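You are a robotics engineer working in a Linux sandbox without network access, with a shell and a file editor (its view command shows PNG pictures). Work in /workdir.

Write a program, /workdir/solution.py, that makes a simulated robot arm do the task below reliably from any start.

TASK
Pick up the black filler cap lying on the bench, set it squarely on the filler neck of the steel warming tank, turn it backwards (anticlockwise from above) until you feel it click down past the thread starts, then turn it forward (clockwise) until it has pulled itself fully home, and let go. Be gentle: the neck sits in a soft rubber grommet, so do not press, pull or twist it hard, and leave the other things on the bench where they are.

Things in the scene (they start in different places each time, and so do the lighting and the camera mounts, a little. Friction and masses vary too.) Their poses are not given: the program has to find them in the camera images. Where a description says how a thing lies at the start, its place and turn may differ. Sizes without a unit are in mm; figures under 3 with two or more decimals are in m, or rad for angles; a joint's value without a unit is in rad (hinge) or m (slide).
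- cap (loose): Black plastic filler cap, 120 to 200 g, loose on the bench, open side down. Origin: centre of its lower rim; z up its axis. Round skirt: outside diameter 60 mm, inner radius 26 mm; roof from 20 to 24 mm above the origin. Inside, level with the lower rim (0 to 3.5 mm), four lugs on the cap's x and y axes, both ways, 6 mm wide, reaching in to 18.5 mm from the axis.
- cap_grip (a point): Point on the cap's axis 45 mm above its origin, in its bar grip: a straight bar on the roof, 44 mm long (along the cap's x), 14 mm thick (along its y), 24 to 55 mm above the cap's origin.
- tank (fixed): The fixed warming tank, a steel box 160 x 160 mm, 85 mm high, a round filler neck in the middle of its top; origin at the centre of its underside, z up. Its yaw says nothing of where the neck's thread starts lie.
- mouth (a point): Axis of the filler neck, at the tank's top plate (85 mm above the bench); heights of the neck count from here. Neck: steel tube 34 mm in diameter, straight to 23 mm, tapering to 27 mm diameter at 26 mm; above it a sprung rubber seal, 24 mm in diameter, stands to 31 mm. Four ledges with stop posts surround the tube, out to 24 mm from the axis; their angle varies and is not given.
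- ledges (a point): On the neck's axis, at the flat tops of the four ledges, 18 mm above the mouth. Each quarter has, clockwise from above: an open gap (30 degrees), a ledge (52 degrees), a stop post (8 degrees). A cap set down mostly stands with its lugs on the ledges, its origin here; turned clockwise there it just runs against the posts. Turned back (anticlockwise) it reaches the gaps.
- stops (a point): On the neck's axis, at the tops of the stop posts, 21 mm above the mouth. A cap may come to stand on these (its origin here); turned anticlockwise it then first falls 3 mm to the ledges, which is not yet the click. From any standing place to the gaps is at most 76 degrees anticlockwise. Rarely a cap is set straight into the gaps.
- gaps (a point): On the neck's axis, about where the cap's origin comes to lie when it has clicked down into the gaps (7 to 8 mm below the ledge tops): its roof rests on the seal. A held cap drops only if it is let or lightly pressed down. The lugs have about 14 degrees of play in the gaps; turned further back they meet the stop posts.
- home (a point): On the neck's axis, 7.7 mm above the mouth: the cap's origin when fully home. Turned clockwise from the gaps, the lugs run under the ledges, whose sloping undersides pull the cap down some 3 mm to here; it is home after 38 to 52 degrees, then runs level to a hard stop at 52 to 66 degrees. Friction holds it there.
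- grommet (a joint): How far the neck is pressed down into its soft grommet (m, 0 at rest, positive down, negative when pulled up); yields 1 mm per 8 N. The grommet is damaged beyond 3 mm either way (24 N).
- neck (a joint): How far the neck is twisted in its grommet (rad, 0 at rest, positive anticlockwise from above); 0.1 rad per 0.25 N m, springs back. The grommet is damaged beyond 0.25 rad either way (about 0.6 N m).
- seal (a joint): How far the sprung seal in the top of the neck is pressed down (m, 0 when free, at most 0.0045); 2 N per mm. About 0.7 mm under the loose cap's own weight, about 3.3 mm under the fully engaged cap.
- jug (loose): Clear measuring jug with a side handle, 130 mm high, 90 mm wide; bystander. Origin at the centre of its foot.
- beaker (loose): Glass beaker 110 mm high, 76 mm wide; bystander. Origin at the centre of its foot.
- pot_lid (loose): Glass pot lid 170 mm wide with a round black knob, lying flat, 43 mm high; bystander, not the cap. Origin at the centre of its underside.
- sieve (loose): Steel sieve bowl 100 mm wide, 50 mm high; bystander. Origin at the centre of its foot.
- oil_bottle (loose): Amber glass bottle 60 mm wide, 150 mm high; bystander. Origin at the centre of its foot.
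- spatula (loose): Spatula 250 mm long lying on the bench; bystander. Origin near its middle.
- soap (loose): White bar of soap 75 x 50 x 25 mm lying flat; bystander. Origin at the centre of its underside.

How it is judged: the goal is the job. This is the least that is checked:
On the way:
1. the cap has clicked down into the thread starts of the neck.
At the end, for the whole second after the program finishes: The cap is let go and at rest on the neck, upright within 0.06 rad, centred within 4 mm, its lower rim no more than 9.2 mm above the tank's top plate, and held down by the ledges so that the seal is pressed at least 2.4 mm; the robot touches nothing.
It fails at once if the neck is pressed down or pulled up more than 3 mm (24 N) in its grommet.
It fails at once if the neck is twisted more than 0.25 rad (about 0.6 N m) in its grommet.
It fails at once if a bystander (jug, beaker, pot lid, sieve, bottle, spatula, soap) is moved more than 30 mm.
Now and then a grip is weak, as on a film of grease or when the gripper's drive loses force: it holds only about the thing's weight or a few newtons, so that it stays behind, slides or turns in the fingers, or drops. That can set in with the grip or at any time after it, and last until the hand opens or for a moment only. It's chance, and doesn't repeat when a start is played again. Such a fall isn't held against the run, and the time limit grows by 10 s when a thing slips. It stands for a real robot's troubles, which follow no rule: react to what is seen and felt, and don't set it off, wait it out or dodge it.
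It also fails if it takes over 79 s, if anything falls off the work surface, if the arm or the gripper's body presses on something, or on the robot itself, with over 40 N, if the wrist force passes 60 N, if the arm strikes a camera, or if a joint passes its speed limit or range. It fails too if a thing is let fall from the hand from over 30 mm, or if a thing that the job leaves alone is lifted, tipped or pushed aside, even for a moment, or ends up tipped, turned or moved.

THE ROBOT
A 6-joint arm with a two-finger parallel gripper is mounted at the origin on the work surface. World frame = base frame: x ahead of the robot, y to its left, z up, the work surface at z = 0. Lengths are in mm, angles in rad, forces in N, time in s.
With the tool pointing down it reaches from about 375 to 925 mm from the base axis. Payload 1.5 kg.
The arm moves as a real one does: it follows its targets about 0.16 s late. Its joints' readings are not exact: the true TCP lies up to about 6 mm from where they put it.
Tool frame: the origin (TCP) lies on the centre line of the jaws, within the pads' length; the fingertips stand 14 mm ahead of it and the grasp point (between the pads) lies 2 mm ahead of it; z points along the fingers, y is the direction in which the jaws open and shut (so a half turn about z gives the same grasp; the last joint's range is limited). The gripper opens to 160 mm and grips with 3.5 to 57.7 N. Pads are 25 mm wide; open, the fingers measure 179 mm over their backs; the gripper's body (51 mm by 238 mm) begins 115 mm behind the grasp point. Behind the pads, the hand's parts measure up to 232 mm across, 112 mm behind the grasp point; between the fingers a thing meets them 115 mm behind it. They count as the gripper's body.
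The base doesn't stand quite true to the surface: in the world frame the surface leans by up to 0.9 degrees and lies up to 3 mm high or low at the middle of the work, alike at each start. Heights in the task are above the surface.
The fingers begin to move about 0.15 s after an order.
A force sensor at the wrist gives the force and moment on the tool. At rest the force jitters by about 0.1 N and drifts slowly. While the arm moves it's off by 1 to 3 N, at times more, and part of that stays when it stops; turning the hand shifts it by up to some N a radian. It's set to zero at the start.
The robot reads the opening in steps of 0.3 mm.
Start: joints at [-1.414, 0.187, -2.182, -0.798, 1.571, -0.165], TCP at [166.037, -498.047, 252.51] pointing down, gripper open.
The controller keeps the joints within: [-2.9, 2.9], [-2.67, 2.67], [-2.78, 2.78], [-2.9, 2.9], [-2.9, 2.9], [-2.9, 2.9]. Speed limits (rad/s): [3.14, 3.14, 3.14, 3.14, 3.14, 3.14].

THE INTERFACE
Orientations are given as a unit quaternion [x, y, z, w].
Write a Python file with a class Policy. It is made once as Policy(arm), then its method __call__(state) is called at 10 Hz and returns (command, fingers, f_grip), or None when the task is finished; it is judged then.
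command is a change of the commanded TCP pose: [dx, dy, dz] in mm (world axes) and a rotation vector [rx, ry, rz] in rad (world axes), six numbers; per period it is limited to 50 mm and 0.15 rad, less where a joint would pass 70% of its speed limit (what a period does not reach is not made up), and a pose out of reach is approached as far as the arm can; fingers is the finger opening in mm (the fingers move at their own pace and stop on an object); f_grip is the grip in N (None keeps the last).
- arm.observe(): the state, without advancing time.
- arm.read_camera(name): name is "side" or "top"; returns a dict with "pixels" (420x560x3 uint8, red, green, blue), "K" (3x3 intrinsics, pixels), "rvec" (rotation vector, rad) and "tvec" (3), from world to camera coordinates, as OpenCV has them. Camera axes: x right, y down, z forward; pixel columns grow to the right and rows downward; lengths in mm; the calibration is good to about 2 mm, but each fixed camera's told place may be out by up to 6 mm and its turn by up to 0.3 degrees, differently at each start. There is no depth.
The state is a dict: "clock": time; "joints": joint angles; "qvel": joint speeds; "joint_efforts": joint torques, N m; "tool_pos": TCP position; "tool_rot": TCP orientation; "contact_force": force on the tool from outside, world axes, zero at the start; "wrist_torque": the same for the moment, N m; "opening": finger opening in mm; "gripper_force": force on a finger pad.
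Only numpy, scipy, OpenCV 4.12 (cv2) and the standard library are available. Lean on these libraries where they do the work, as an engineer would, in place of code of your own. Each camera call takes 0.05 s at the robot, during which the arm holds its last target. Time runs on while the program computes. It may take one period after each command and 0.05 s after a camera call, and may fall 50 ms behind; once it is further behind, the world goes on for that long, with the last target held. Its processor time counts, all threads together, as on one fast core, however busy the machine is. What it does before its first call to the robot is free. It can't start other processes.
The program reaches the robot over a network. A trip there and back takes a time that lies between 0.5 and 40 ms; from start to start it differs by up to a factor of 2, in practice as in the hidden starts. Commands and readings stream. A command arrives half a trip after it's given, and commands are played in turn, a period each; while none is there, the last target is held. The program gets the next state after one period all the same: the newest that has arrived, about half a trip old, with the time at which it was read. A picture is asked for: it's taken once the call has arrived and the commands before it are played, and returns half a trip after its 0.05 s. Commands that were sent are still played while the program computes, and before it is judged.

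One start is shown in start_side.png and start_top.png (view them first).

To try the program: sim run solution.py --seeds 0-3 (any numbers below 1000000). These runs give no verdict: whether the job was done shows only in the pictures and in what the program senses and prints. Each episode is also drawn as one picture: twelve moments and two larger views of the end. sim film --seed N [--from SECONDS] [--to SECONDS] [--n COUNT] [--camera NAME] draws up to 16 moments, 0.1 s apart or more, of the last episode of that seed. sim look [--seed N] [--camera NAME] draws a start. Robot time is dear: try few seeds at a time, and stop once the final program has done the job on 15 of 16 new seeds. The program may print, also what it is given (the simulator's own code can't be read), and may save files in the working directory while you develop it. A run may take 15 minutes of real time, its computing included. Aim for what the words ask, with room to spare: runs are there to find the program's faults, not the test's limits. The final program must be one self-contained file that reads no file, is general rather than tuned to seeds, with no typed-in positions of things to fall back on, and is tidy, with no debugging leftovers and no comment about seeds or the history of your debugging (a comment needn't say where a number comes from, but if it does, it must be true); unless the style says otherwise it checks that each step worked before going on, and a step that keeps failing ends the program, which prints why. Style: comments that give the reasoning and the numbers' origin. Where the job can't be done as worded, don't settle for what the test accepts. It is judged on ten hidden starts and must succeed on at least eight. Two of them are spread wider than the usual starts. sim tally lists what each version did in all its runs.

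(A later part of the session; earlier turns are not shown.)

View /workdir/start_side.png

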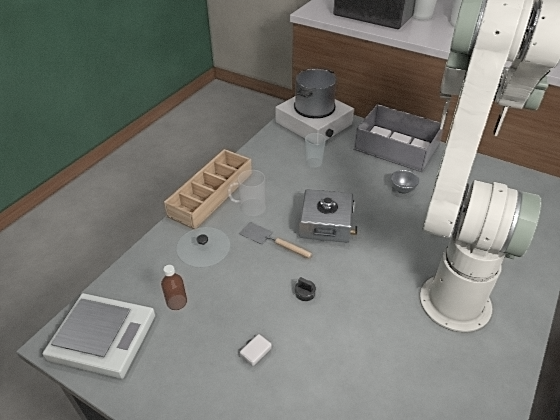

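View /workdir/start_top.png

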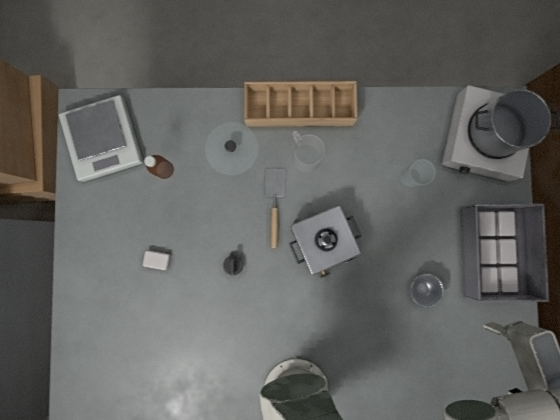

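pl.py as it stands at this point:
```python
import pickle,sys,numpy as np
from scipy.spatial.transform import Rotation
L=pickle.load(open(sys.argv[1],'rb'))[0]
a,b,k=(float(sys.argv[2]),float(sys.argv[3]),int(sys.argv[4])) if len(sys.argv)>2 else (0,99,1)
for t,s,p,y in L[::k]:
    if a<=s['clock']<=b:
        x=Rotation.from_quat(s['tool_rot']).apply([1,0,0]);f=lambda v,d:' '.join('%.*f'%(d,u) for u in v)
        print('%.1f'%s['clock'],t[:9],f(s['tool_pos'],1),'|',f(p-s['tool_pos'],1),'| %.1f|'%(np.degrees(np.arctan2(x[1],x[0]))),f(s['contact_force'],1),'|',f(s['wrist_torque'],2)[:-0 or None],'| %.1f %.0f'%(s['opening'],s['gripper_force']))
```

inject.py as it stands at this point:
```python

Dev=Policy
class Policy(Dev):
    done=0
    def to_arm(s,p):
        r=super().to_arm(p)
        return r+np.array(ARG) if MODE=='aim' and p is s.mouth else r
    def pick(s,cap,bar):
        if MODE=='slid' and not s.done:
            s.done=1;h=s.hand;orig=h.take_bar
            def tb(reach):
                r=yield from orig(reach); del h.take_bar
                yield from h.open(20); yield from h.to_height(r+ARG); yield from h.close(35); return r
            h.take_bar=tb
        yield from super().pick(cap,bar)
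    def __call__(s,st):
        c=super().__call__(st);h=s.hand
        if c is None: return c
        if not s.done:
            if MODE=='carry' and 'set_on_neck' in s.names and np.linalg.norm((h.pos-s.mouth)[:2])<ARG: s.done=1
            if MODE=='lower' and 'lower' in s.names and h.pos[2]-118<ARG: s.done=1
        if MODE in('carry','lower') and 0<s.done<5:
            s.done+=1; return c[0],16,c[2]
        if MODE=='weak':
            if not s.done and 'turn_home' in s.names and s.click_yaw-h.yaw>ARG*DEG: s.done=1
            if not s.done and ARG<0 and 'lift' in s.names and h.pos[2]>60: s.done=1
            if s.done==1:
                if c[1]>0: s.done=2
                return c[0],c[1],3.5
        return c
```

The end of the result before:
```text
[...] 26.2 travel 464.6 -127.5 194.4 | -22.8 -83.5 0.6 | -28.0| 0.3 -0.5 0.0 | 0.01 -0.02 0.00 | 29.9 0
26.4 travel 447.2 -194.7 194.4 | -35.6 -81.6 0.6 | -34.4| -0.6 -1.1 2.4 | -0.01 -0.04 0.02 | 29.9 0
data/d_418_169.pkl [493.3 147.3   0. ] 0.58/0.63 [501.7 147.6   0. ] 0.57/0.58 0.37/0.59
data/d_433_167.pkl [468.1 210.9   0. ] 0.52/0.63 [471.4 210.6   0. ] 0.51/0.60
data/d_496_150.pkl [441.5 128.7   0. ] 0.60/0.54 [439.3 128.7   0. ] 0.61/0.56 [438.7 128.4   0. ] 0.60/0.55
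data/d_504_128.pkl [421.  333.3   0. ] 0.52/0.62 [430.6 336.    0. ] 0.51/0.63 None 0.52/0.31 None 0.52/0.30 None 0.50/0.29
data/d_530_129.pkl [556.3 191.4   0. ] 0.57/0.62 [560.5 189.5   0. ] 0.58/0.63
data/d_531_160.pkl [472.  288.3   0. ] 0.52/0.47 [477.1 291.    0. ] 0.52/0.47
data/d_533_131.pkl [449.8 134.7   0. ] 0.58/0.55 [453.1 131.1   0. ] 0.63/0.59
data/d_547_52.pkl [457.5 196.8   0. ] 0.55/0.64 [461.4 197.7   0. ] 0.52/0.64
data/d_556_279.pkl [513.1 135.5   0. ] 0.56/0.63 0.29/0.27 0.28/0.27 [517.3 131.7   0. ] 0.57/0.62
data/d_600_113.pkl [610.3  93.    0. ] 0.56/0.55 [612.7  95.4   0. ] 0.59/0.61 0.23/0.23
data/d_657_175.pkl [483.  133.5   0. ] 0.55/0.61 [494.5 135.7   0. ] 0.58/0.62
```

```bash
cd /workdir; sed -i "s/np.linalg.norm((h.pos-s.mouth)\[:2\])<ARG/np.linalg.norm((h.pos-s.to_arm(s.mouth))[:2])<ARG/" inject.py
t(){ (cat dev.py; echo "MODE,ARG='$1',$2"; cat inject.py) > inj.py; echo "== $1 $2"; sim run inj.py --seeds $3; }
t aim "[-4,7,0]" 12; t lower 45 13; t carry 3 14; t weak -1 15; t carry 900 16
```

```text
== aim [-4,7,0]
seed 12: ran (57.12 s, 0.41 s of it while the program computed)
  peaks (forces smoothed over 0.04 s; joint_speed as a share of its limit): {'wrist_N': 4.58, 'joint_speed': 0.43}
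  printed:
    Moving over: the cap is perched on top of the neck.
    Moving over: the cap is perched on top of the neck.
    Moving over: the cap is perched on top of the neck.
    Moving over: the cap is perched on top of the neck.
    Giving up: the cap does not go down on the neck.
    /workdir/data/d_620_193.pkl | 0.56/0.64 0.21/0.36 0.36/0.24 | 0.55/0.64
seed 12 drawn, picture: /workdir/pics/film_29_12.png
1 run
== lower 45
seed 13: ran (55.8 s, 0.48 s of it while the program computed)
  peaks (forces smoothed over 0.04 s; joint_speed as a share of its limit): {'wrist_N': 6.57, 'joint_speed': 0.43}
  printed:
    Gripping again: the cap has slid in the fingers.
    The cap stands on the neck, 17.7 mm above the tank.
    It clicked down by 9.2 mm.
    It is home against the stop, 63 degrees from the click, 10.5 mm below the ledges.
    /workdir/data/d_631_234.pkl | 0.49/0.63 | 0.49/0.59
    aim err [-0.4  1.2] Fz -1.6 6.9 Fxy 3.8 Mz -0.04 0.23 fric 0.06 click@-2 bench 33.1
seed 13 drawn, picture: /workdir/pics/film_30_13.png
1 run
== carry 3
seed 14: ran (1.89 s, 0.28 s of it while the program computed)
  peaks (forces smoothed over 0.04 s; joint_speed as a share of its limit): {'wrist_N': 0.03, 'joint_speed': 0.0}
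  printed:
    Giving up: no upright cap is to be seen.
    /workdir/data/d_664_222.pkl | 0.55/0.30
1 run
== weak -1
seed 15: ran (58.78 s, 0.57 s of it while the program computed)
  peaks (forces smoothed over 0.04 s; joint_speed as a share of its limit): {'wrist_N': 6.46, 'joint_speed': 0.43}
  printed:
    Gripping again: the grip weakened during the lift.
    The cap stands on the neck, 18.4 mm above the tank.
    It clicked down by 8.3 mm.
    It is home against the stop, 65 degrees from the click, 10.1 mm below the ledges.
    /workdir/data/d_564_113.pkl | 0.51/0.41 | 0.51/0.42
    aim err [ 0.5 -0.4] Fz -1.5 7.9 Fxy 2.5 Mz -0.04 0.24 fric 0.09 click@-1 bench 32.3
seed 15 drawn, picture: /workdir/pics/film_32_15.png
1 run
== carry 900
seed 16: ran (65.28 s, 0.56 s of it while the program computed)
  peaks (forces smoothed over 0.04 s; joint_speed as a share of its limit): {'wrist_N': 5.98, 'joint_speed': 0.43}
  printed:
    Looking for the cap again: the cap is not in the fingers.
    The cap stands on the neck, 20.1 mm above the tank.
    It clicked down by 8.3 mm.
    It is home against the stop, 66 degrees from the click, 10.3 mm below the ledges.
    /workdir/data/d_607_201.pkl | 0.62/0.59 | 0.62/0.58 | 0.59/0.58
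    aim err [ 0.5 -0. ] Fz -1.0 7.5 Fxy 3.4 Mz -0.04 0.24 fric 0.06 click@3 bench 33.3
seed 16 drawn, picture: /workdir/pics/film_33_16.png
1 run
```

```bash
cd /workdir; cat > v7.py <<'E'
from dev import *
def V(d): v=View.__new__(View);v.__dict__=d;return v
def crop(v,uv):
    c=np.round(uv.mean(0)).astype(int)-35
    im=cv2.cvtColor(cv2.resize((v.grey[c[1]:c[1]+70,c[0]:c[0]+70]*1.3).clip(0,255).astype(np.uint8),None,fx=6,fy=6,interpolation=cv2.INTER_CUBIC),8)
    for p in uv: cv2.circle(im,tuple(((p-c+.5)*6).astype(int)),1,(0,0,255),-1)
    return im
T=[]
for f in('664_222','564_113','607_201'):
    t,s=map(V,pickle.load(open(f'data/d_{f}.pkl','rb'))[1][-1])
    r=max([fit_cap(t,s,g*LEVEL) for g in t.dark_rounds(30,12,6)],key=lambda r:r[0]+r[1]);uv,n=s.outline(*cap_solids(*r[2:]));sc,sh=s.fit_shift(uv,n,9)
    print(r,sc,sh,np.round([s.edge_score(a+sh,b) for a,b in zip(np.array_split(uv,8),np.array_split(n,8))],2))
    T.append(np.hstack([cv2.cvtColor(s.grey.astype(np.uint8),8),crop(s,uv+sh),crop(t,t.outline(cap_solids(*r[2:])[1][1::2])[0])]))
cv2.imwrite('z.png',np.vstack(T))
E
python3 v7.py; python3 pl.py data/d_620_193.pkl 27 57 3 | grep lower;  python3 pl.py data/d_607_201.pkl 33 55 4
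```

View /workdir/z.png

```text
(np.float32(0.55287683), np.float32(0.30030695), array([546.75550894, 255.21570632,   0.        ]), np.float64(2.623350241290427)) 0.5075532 [-1.2 -2.5] [0.78 0.85 0.78 0.36 0.44 0.46 0.47 0.1 ]
(np.float32(0.50703996), np.float32(0.42024973), array([489.06772566, 350.96770342,   0.        ]), np.float64(0.6118135218068446)) 0.5781673 [1.  1.4] [0.79 0.88 0.76 0.51 0.49 0.52 0.53 0.26]
(np.float32(0.5939673), np.float32(0.5843132), array([405.65338574, 177.83802197,   0.        ]), np.float64(0.14508274903566035)) 0.6550382 [-3.1 -0.7] [0.65 0.79 0.77 0.65 0.68 0.59 0.61 0.55]
29.8 lower 612.3 -187.9 169.2 | 0.2 0.2 -1.4 | -7.2| 0.1 -0.0 0.1 | 0.00 -0.01 0.00 | 14.0 35
30.1 lower 612.1 -187.9 166.4 | 0.5 0.1 -1.1 | -7.2| 0.2 -0.2 -0.2 | 0.01 0.01 -0.01 | 14.0 35
30.4 lower 612.1 -187.9 164.0 | 0.5 0.2 -1.1 | -7.2| -0.0 -0.6 0.1 | 0.02 -0.02 -0.00 | 14.0 35
30.7 lower 612.1 -187.9 161.6 | 0.5 0.2 -1.1 | -7.2| 0.2 0.0 -0.1 | 0.01 -0.02 0.00 | 14.0 35
31.0 lower 612.1 -187.9 159.2 | 0.5 0.2 -1.1 | -7.2| 0.2 0.2 -0.4 | 0.00 -0.00 -0.00 | 14.0 35
31.3 lower 612.1 -187.9 156.8 | 0.5 0.2 -1.0 | -7.2| 0.1 -0.0 0.0 | 0.01 -0.00 -0.01 | 14.0 35
31.6 lower 612.1 -187.9 154.4 | 0.5 0.2 -1.0 | -7.2| 0.1 -0.3 -0.2 | 0.00 -0.01 -0.00 | 14.0 35
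31.9 lower 612.1 -187.9 152.1 | 0.5 0.2 -1.0 | -7.2| 0.2 -0.7 0.2 | 0.02 -0.01 -0.01 | 14.0 35
32.2 lower 612.1 -187.9 149.8 | 0.5 0.2 -1.0 | -7.2| 0.0 -0.1 0.2 | 0.02 -0.00 -0.00 | 14.0 35
32.5 lower 612.1 -187.9 147.5 | 0.5 0.2 -0.8 | -7.2| 0.3 -0.4 -0.4 | -0.01 0.02 -0.01 | 14.0 35
32.8 lower 612.1 -187.9 145.5 | 0.5 0.2 -0.3 | -7.2| 0.2 -0.4 -0.1 | 0.01 -0.00 -0.01 | 14.0 35
33.1 lower 612.2 -188.0 144.2 | 0.3 0.3 -0.4 | -7.2| 0.2 -0.1 0.8 | 0.04 0.05 -0.01 | 14.0 35
33.4 lower 612.6 -188.1 143.6 | -0.2 0.6 0.0 | -7.2| -0.8 0.1 3.9 | 0.05 0.16 -0.02 | 14.0 35
33.7 lower 612.5 -188.1 143.4 | -0.1 0.5 0.4 | -7.2| -0.2 0.0 4.3 | -0.02 -0.01 -0.00 | 14.0 35
37.3 lower 611.4 -193.6 149.4 | 0.4 -0.1 -1.4 | -7.2| 0.5 -0.2 0.2 | 0.00 -0.02 0.00 | 14.0 35
37.6 lower 611.7 -194.0 147.1 | 0.1 0.3 -0.8 | -7.2| 0.3 -0.4 -0.2 | 0.02 -0.01 -0.01 | 14.0 35
37.9 lower 611.4 -193.9 145.3 | 0.4 0.2 -0.4 | -7.2| 0.3 -0.1 -0.4 | 0.00 -0.01 -0.01 | 14.0 35
38.2 lower 611.7 -194.0 144.1 | 0.1 0.4 -0.4 | -7.2| -0.0 -0.1 1.3 | 0.04 0.05 0.01 | 14.0 35
38.5 lower 611.9 -194.1 143.6 | -0.2 0.5 0.2 | -7.2| -0.6 -0.0 4.5 | 0.08 0.12 0.01 | 14.0 35
38.8 lower 611.8 -194.0 143.5 | -0.1 0.5 0.5 | -7.2| -0.3 -0.3 4.8 | 0.01 -0.06 -0.00 | 14.0 35
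42.1 lower 606.1 -187.1 149.4 | 0.4 0.1 0.3 | -7.1| -0.2 0.2 -0.1 | 0.02 0.00 0.00 | 14.0 35
42.4 lower 606.5 -187.3 149.3 | 0.1 0.3 -1.9 | -7.2| -0.3 -0.1 0.2 | 0.01 -0.03 0.00 | 14.0 35
42.7 lower 606.6 -187.4 147.1 | -0.0 0.4 -0.1 | -7.2| -0.1 -0.0 2.7 | 0.04 0.03 0.00 | 14.0 35
43.0 lower 606.5 -187.3 146.6 | 0.1 0.4 0.3 | -7.2| 0.0 -0.4 3.4 | -0.00 -0.08 -0.01 | 14.0 35
43.3 lower 606.5 -187.3 146.3 | 0.3 0.3 0.6 | -7.2| 0.2 -0.5 3.3 | -0.04 -0.11 -0.02 | 14.0 35
43.6 lower 606.5 -187.2 146.2 | 0.4 0.2 0.7 | -7.2| 0.3 -0.5 3.8 | -0.07 -0.14 -0.00 | 14.0 35
47.2 lower 612.5 -181.8 152.0 | 0.7 0.0 -0.5 | -7.2| -0.2 -0.1 -0.2 | 0.01 -0.01 -0.00 | 14.0 35
47.5 lower 612.9 -182.0 150.3 | 0.3 0.2 -1.2 | -7.2| -0.0 -0.2 -0.0 | 0.01 -0.01 -0.00 | 14.0 35
47.8 lower 613.2 -182.1 148.3 | -0.0 0.4 -0.9 | -7.2| -0.4 -0.2 1.3 | 0.02 0.04 0.00 | 14.0 35
48.1 lower 613.2 -182.1 147.1 | -0.0 0.4 0.2 | -7.2| -0.0 0.1 3.0 | -0.01 0.05 -0.02 | 14.0 35
48.4 lower 613.1 -182.1 146.7 | 0.2 0.3 0.4 | -7.2| 0.4 -0.1 3.3 | -0.07 -0.09 0.01 | 14.0 35
48.7 lower 613.1 -182.1 146.5 | 0.3 0.2 0.7 | -7.2| 0.4 -0.1 3.9 | -0.08 -0.11 0.00 | 14.0 35
51.4 lower 617.7 -188.5 151.9 | 0.8 0.0 -0.8 | -7.2| 0.0 0.2 0.1 | -0.01 -0.01 0.01 | 14.0 35
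51.7 lower 618.4 -188.8 150.1 | 0.1 0.3 -1.3 | -7.2| 0.3 -0.2 -0.1 | 0.01 -0.01 0.00 | 14.0 35
52.0 lower 618.1 -188.7 147.5 | 0.4 0.2 -0.8 | -7.2| 0.2 -0.2 -0.2 | -0.01 0.00 -0.01 | 14.0 35
52.3 lower 618.0 -188.8 145.6 | 0.4 0.3 -0.4 | -7.2| 0.1 -0.4 -0.1 | -0.10 0.01 -0.02 | 14.0 35
52.6 lower 618.0 -188.9 144.2 | 0.4 0.2 -0.3 | -7.2| -0.1 -0.4 1.0 | -0.12 0.08 -0.02 | 14.0 35
52.9 lower 618.4 -189.0 143.7 | -0.3 0.3 0.1 | -7.2| -1.2 -0.1 3.9 | -0.03 0.27 -0.02 | 14.0 35
53.2 lower 618.3 -189.0 143.6 | -0.3 0.3 0.5 | -7.2| -0.3 -0.1 5.0 | -0.06 0.08 -0.01 | 14.0 35
33.1 pick 407.7 180.9 193.3 | -1.2 0.0 -33.8 | 8.3| 0.2 0.0 1.2 | -0.01 0.00 0.01 | 29.9 0
33.5 pick 408.3 181.1 126.7 | -1.8 -0.1 -42.3 | 8.3| 0.9 0.1 -0.8 | -0.01 -0.00 -0.00 | 29.9 0
33.9 pick 406.8 180.8 79.3 | -0.3 0.1 -1.3 | 8.3| -0.3 0.3 -0.3 | -0.01 -0.00 0.00 | 29.9 0
34.3 pick 406.5 181.1 75.6 | -0.0 -0.1 -5.5 | 8.3| 0.0 0.4 -0.1 | -0.00 0.01 -0.00 | 29.9 0
34.7 pick 405.7 180.9 65.6 | 0.7 0.0 -6.2 | 8.3| 0.1 -0.1 0.2 | -0.01 0.01 -0.01 | 29.9 0
35.1 pick 405.8 180.9 55.2 | 0.7 0.0 -4.7 | 8.3| -0.3 -0.7 0.1 | -0.02 -0.00 -0.00 | 29.9 0
35.5 pick 405.9 181.0 48.1 | 0.6 -0.0 -1.1 | 8.3| 0.2 0.1 -0.2 | -0.01 -0.01 -0.00 | 29.9 0
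35.9 tare 406.0 181.0 46.7 | 0.5 -0.0 0.3 | 8.3| -0.2 0.0 -0.0 | -0.01 0.01 -0.01 | 29.9 0
36.3 tare 405.9 181.0 46.6 | 0.6 -0.0 0.4 | 8.3| -0.1 -0.0 0.2 | -0.01 0.00 -0.00 | 29.9 0
36.7 feel_down 405.9 181.0 45.9 | 0.6 -0.0 -0.7 | 8.3| 0.5 0.2 -0.2 | -0.01 -0.01 0.00 | 29.9 0
37.1 feel_down 405.9 181.0 44.1 | 0.6 -0.0 -0.7 | 8.3| 0.1 0.2 0.0 | 0.00 0.01 -0.00 | 29.9 0
37.5 feel_down 405.9 181.0 42.3 | 0.6 -0.0 -0.7 | 8.3| 0.2 0.0 -0.4 | -0.00 -0.00 -0.00 | 29.9 0
37.9 feel_down 405.9 181.0 40.5 | 0.6 -0.0 -0.7 | 8.3| 0.4 -0.2 -0.3 | -0.01 -0.02 0.00 | 29.9 0
38.3 feel_down 405.9 181.0 38.7 | 0.6 -0.0 -0.7 | 8.3| 0.3 -0.0 -0.6 | 0.01 -0.01 0.01 | 29.9 0
38.7 feel_down 405.9 181.0 36.9 | 0.6 -0.0 -0.7 | 8.3| 0.2 0.1 -0.6 | 0.01 -0.01 -0.01 | 29.9 0
39.1 feel_down 405.9 181.0 35.1 | 0.6 -0.0 -0.7 | 8.3| 0.2 0.3 -0.2 | 0.01 -0.01 -0.00 | 29.9 0
39.5 feel_down 405.9 181.0 33.3 | 0.6 -0.0 -0.7 | 8.3| 0.5 0.1 -0.3 | -0.00 0.00 -0.00 | 29.9 0
39.9 take_bar 406.1 181.0 33.1 | 0.4 -0.1 0.8 | 8.3| 0.4 0.2 0.4 | -0.01 -0.09 0.02 | 29.9 0
40.3 close 406.1 181.0 33.4 | 0.4 -0.0 0.4 | 8.3| -0.5 0.7 -0.1 | -0.08 -0.02 0.05 | 14.0 35
40.7 lift 403.9 180.5 45.2 | 2.6 0.4 55.3 | 8.3| 1.5 0.6 -3.3 | 0.02 -0.03 0.00 | 14.0 35
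41.1 lift 404.2 180.6 140.2 | 2.3 0.3 50.0 | 8.3| 0.2 0.1 -1.1 | -0.02 -0.00 -0.01 | 14.0 35
41.5 travel 403.5 180.5 193.8 | 4.7 -0.8 1.2 | 8.3| -0.0 -0.2 -1.1 | -0.02 0.01 0.00 | 14.0 35
41.9 travel 417.0 172.6 194.0 | 29.8 -23.8 1.0 | 7.1| -1.0 -0.2 -1.7 | 0.03 0.06 0.00 | 14.0 35
42.3 travel 471.2 124.1 194.1 | 44.5 -53.8 0.9 | 1.0| -1.2 1.3 -2.0 | 0.06 0.02 -0.00 | 14.0 35
42.7 travel 540.4 29.0 193.2 | 35.3 -74.5 1.8 | -8.1| 0.8 0.5 -1.4 | 0.04 -0.04 -0.01 | 14.0 35
43.1 travel 588.3 -89.5 192.2 | 15.0 -62.6 2.8 | -17.3| 0.6 -0.5 -0.3 | -0.03 -0.05 0.00 | 14.0 35
43.5 travel 605.1 -176.6 192.4 | 3.5 -18.4 2.6 | -23.3| 0.4 -0.4 -1.6 | -0.05 -0.02 -0.01 | 14.0 35
43.9 set_on_ne 609.2 -194.6 187.1 | -0.6 -0.5 -16.7 | -24.4| 1.1 -0.2 -0.4 | -0.01 -0.03 0.01 | 14.0 35
44.3 tare 608.4 -195.0 170.3 | 0.2 -0.1 0.0 | -24.4| 0.3 -0.4 -1.2 | -0.01 -0.02 0.01 | 14.0 35
44.7 tare 608.1 -195.0 170.1 | 0.5 0.0 0.3 | -24.4| 0.0 -0.1 -1.6 | 0.02 0.01 -0.00 | 14.0 35
45.1 lower 608.1 -195.1 169.1 | 0.5 0.0 -1.8 | -24.5| -0.0 0.2 -0.0 | -0.01 -0.01 0.00 | 14.0 35
45.5 lower 608.0 -195.0 165.7 | 0.6 -0.0 -1.5 | -24.4| -0.1 0.1 0.1 | -0.01 -0.00 0.00 | 14.0 35
45.9 lower 608.1 -195.0 162.6 | 0.6 -0.0 -1.5 | -24.5| 0.0 0.1 -0.0 | -0.01 -0.00 -0.01 | 14.0 35
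46.3 lower 608.1 -195.0 159.5 | 0.6 -0.0 -1.5 | -24.5| -0.2 0.1 0.4 | -0.02 -0.01 -0.01 | 14.0 35
46.7 lower 608.1 -195.0 156.4 | 0.6 -0.0 -1.5 | -24.5| 0.0 0.3 0.1 | -0.00 -0.02 -0.00 | 14.0 35
47.1 lower 608.1 -195.1 153.3 | 0.6 -0.0 -1.4 | -24.5| 0.2 0.1 0.4 | -0.00 -0.00 0.01 | 14.0 35
47.5 lower 608.1 -195.1 150.4 | 0.6 -0.0 -1.5 | -24.5| 0.2 -0.1 0.2 | -0.01 0.01 0.01 | 14.0 35
47.9 lower 608.1 -195.1 147.3 | 0.6 -0.0 -0.9 | -24.5| 0.1 0.1 0.3 | -0.01 -0.01 0.00 | 14.0 35
48.3 lower 608.1 -195.1 145.3 | 0.6 -0.0 -0.7 | -24.5| -0.1 0.1 0.5 | -0.01 -0.01 0.00 | 14.0 35
48.7 lower 608.1 -195.1 143.5 | 0.6 -0.0 -0.7 | -24.5| 0.2 -0.1 0.5 | -0.00 0.00 -0.00 | 14.0 35
49.1 lower 608.1 -195.1 141.7 | 0.6 -0.0 -0.7 | -24.4| 0.1 -0.1 0.4 | -0.01 0.02 0.01 | 14.0 35
49.5 lower 608.0 -195.2 139.9 | 0.6 0.1 -0.8 | -24.5| -0.1 -0.1 0.2 | -0.01 -0.01 -0.00 | 14.0 35
49.9 lower 608.5 -195.4 138.7 | 0.0 0.3 -0.7 | -24.5| -0.8 0.5 2.7 | 0.04 0.08 0.00 | 14.0 35
50.3 lower 608.6 -195.4 138.4 | -0.0 0.4 -0.1 | -24.5| -0.5 0.3 5.0 | -0.01 -0.03 -0.00 | 14.0 35
50.7 turn_back 608.4 -195.4 138.4 | 0.3 0.3 0.6 | -23.6| -0.0 0.1 6.4 | -0.13 -0.13 -0.02 | 14.0 35
51.1 turn_back 607.8 -195.4 138.5 | 1.2 -0.1 1.6 | -18.6| 0.4 -0.2 6.0 | -0.32 -0.25 -0.02 | 14.0 35
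51.5 turn_back 607.6 -195.0 138.8 | 1.4 -0.7 1.4 | -13.4| 0.1 -0.5 2.8 | -0.12 -0.02 -0.02 | 14.0 35
51.9 turn_back 607.8 -195.2 139.0 | 1.2 -0.5 0.5 | -9.1| 0.1 0.1 1.0 | -0.03 -0.00 -0.00 | 14.0 35
52.3 turn_back 608.7 -195.7 138.9 | 0.3 -0.0 -0.9 | -8.8| 0.0 0.3 1.4 | 0.03 0.02 -0.00 | 14.0 35
52.7 turn_back 609.2 -196.2 138.5 | -0.2 0.4 -0.5 | -6.8| 0.1 -0.2 3.9 | -0.08 -0.05 -0.02 | 14.0 35
53.1 turn_back 609.2 -196.1 138.4 | -0.1 0.3 -0.1 | -1.7| 0.4 -0.0 5.4 | -0.05 -0.15 -0.01 | 14.0 35
53.5 turn_back 608.9 -196.0 138.2 | 0.6 0.0 0.9 | 3.5| 0.7 -0.4 6.6 | -0.19 -0.29 -0.02 | 14.0 35
53.9 turn_back 607.5 -195.0 136.8 | 2.6 -1.1 1.6 | 8.7| 1.3 0.0 -0.6 | 0.04 -0.38 0.00 | 14.0 35
54.3 turn_back 608.8 -196.1 137.2 | 1.1 0.1 -0.6 | 10.6| -0.4 0.3 0.3 | 0.07 0.04 -0.02 | 14.0 35
54.7 turn_back 609.5 -196.1 135.6 | 0.2 0.5 -0.8 | 10.6| -0.9 1.2 0.6 | 0.32 0.21 -0.02 | 14.0 35
```

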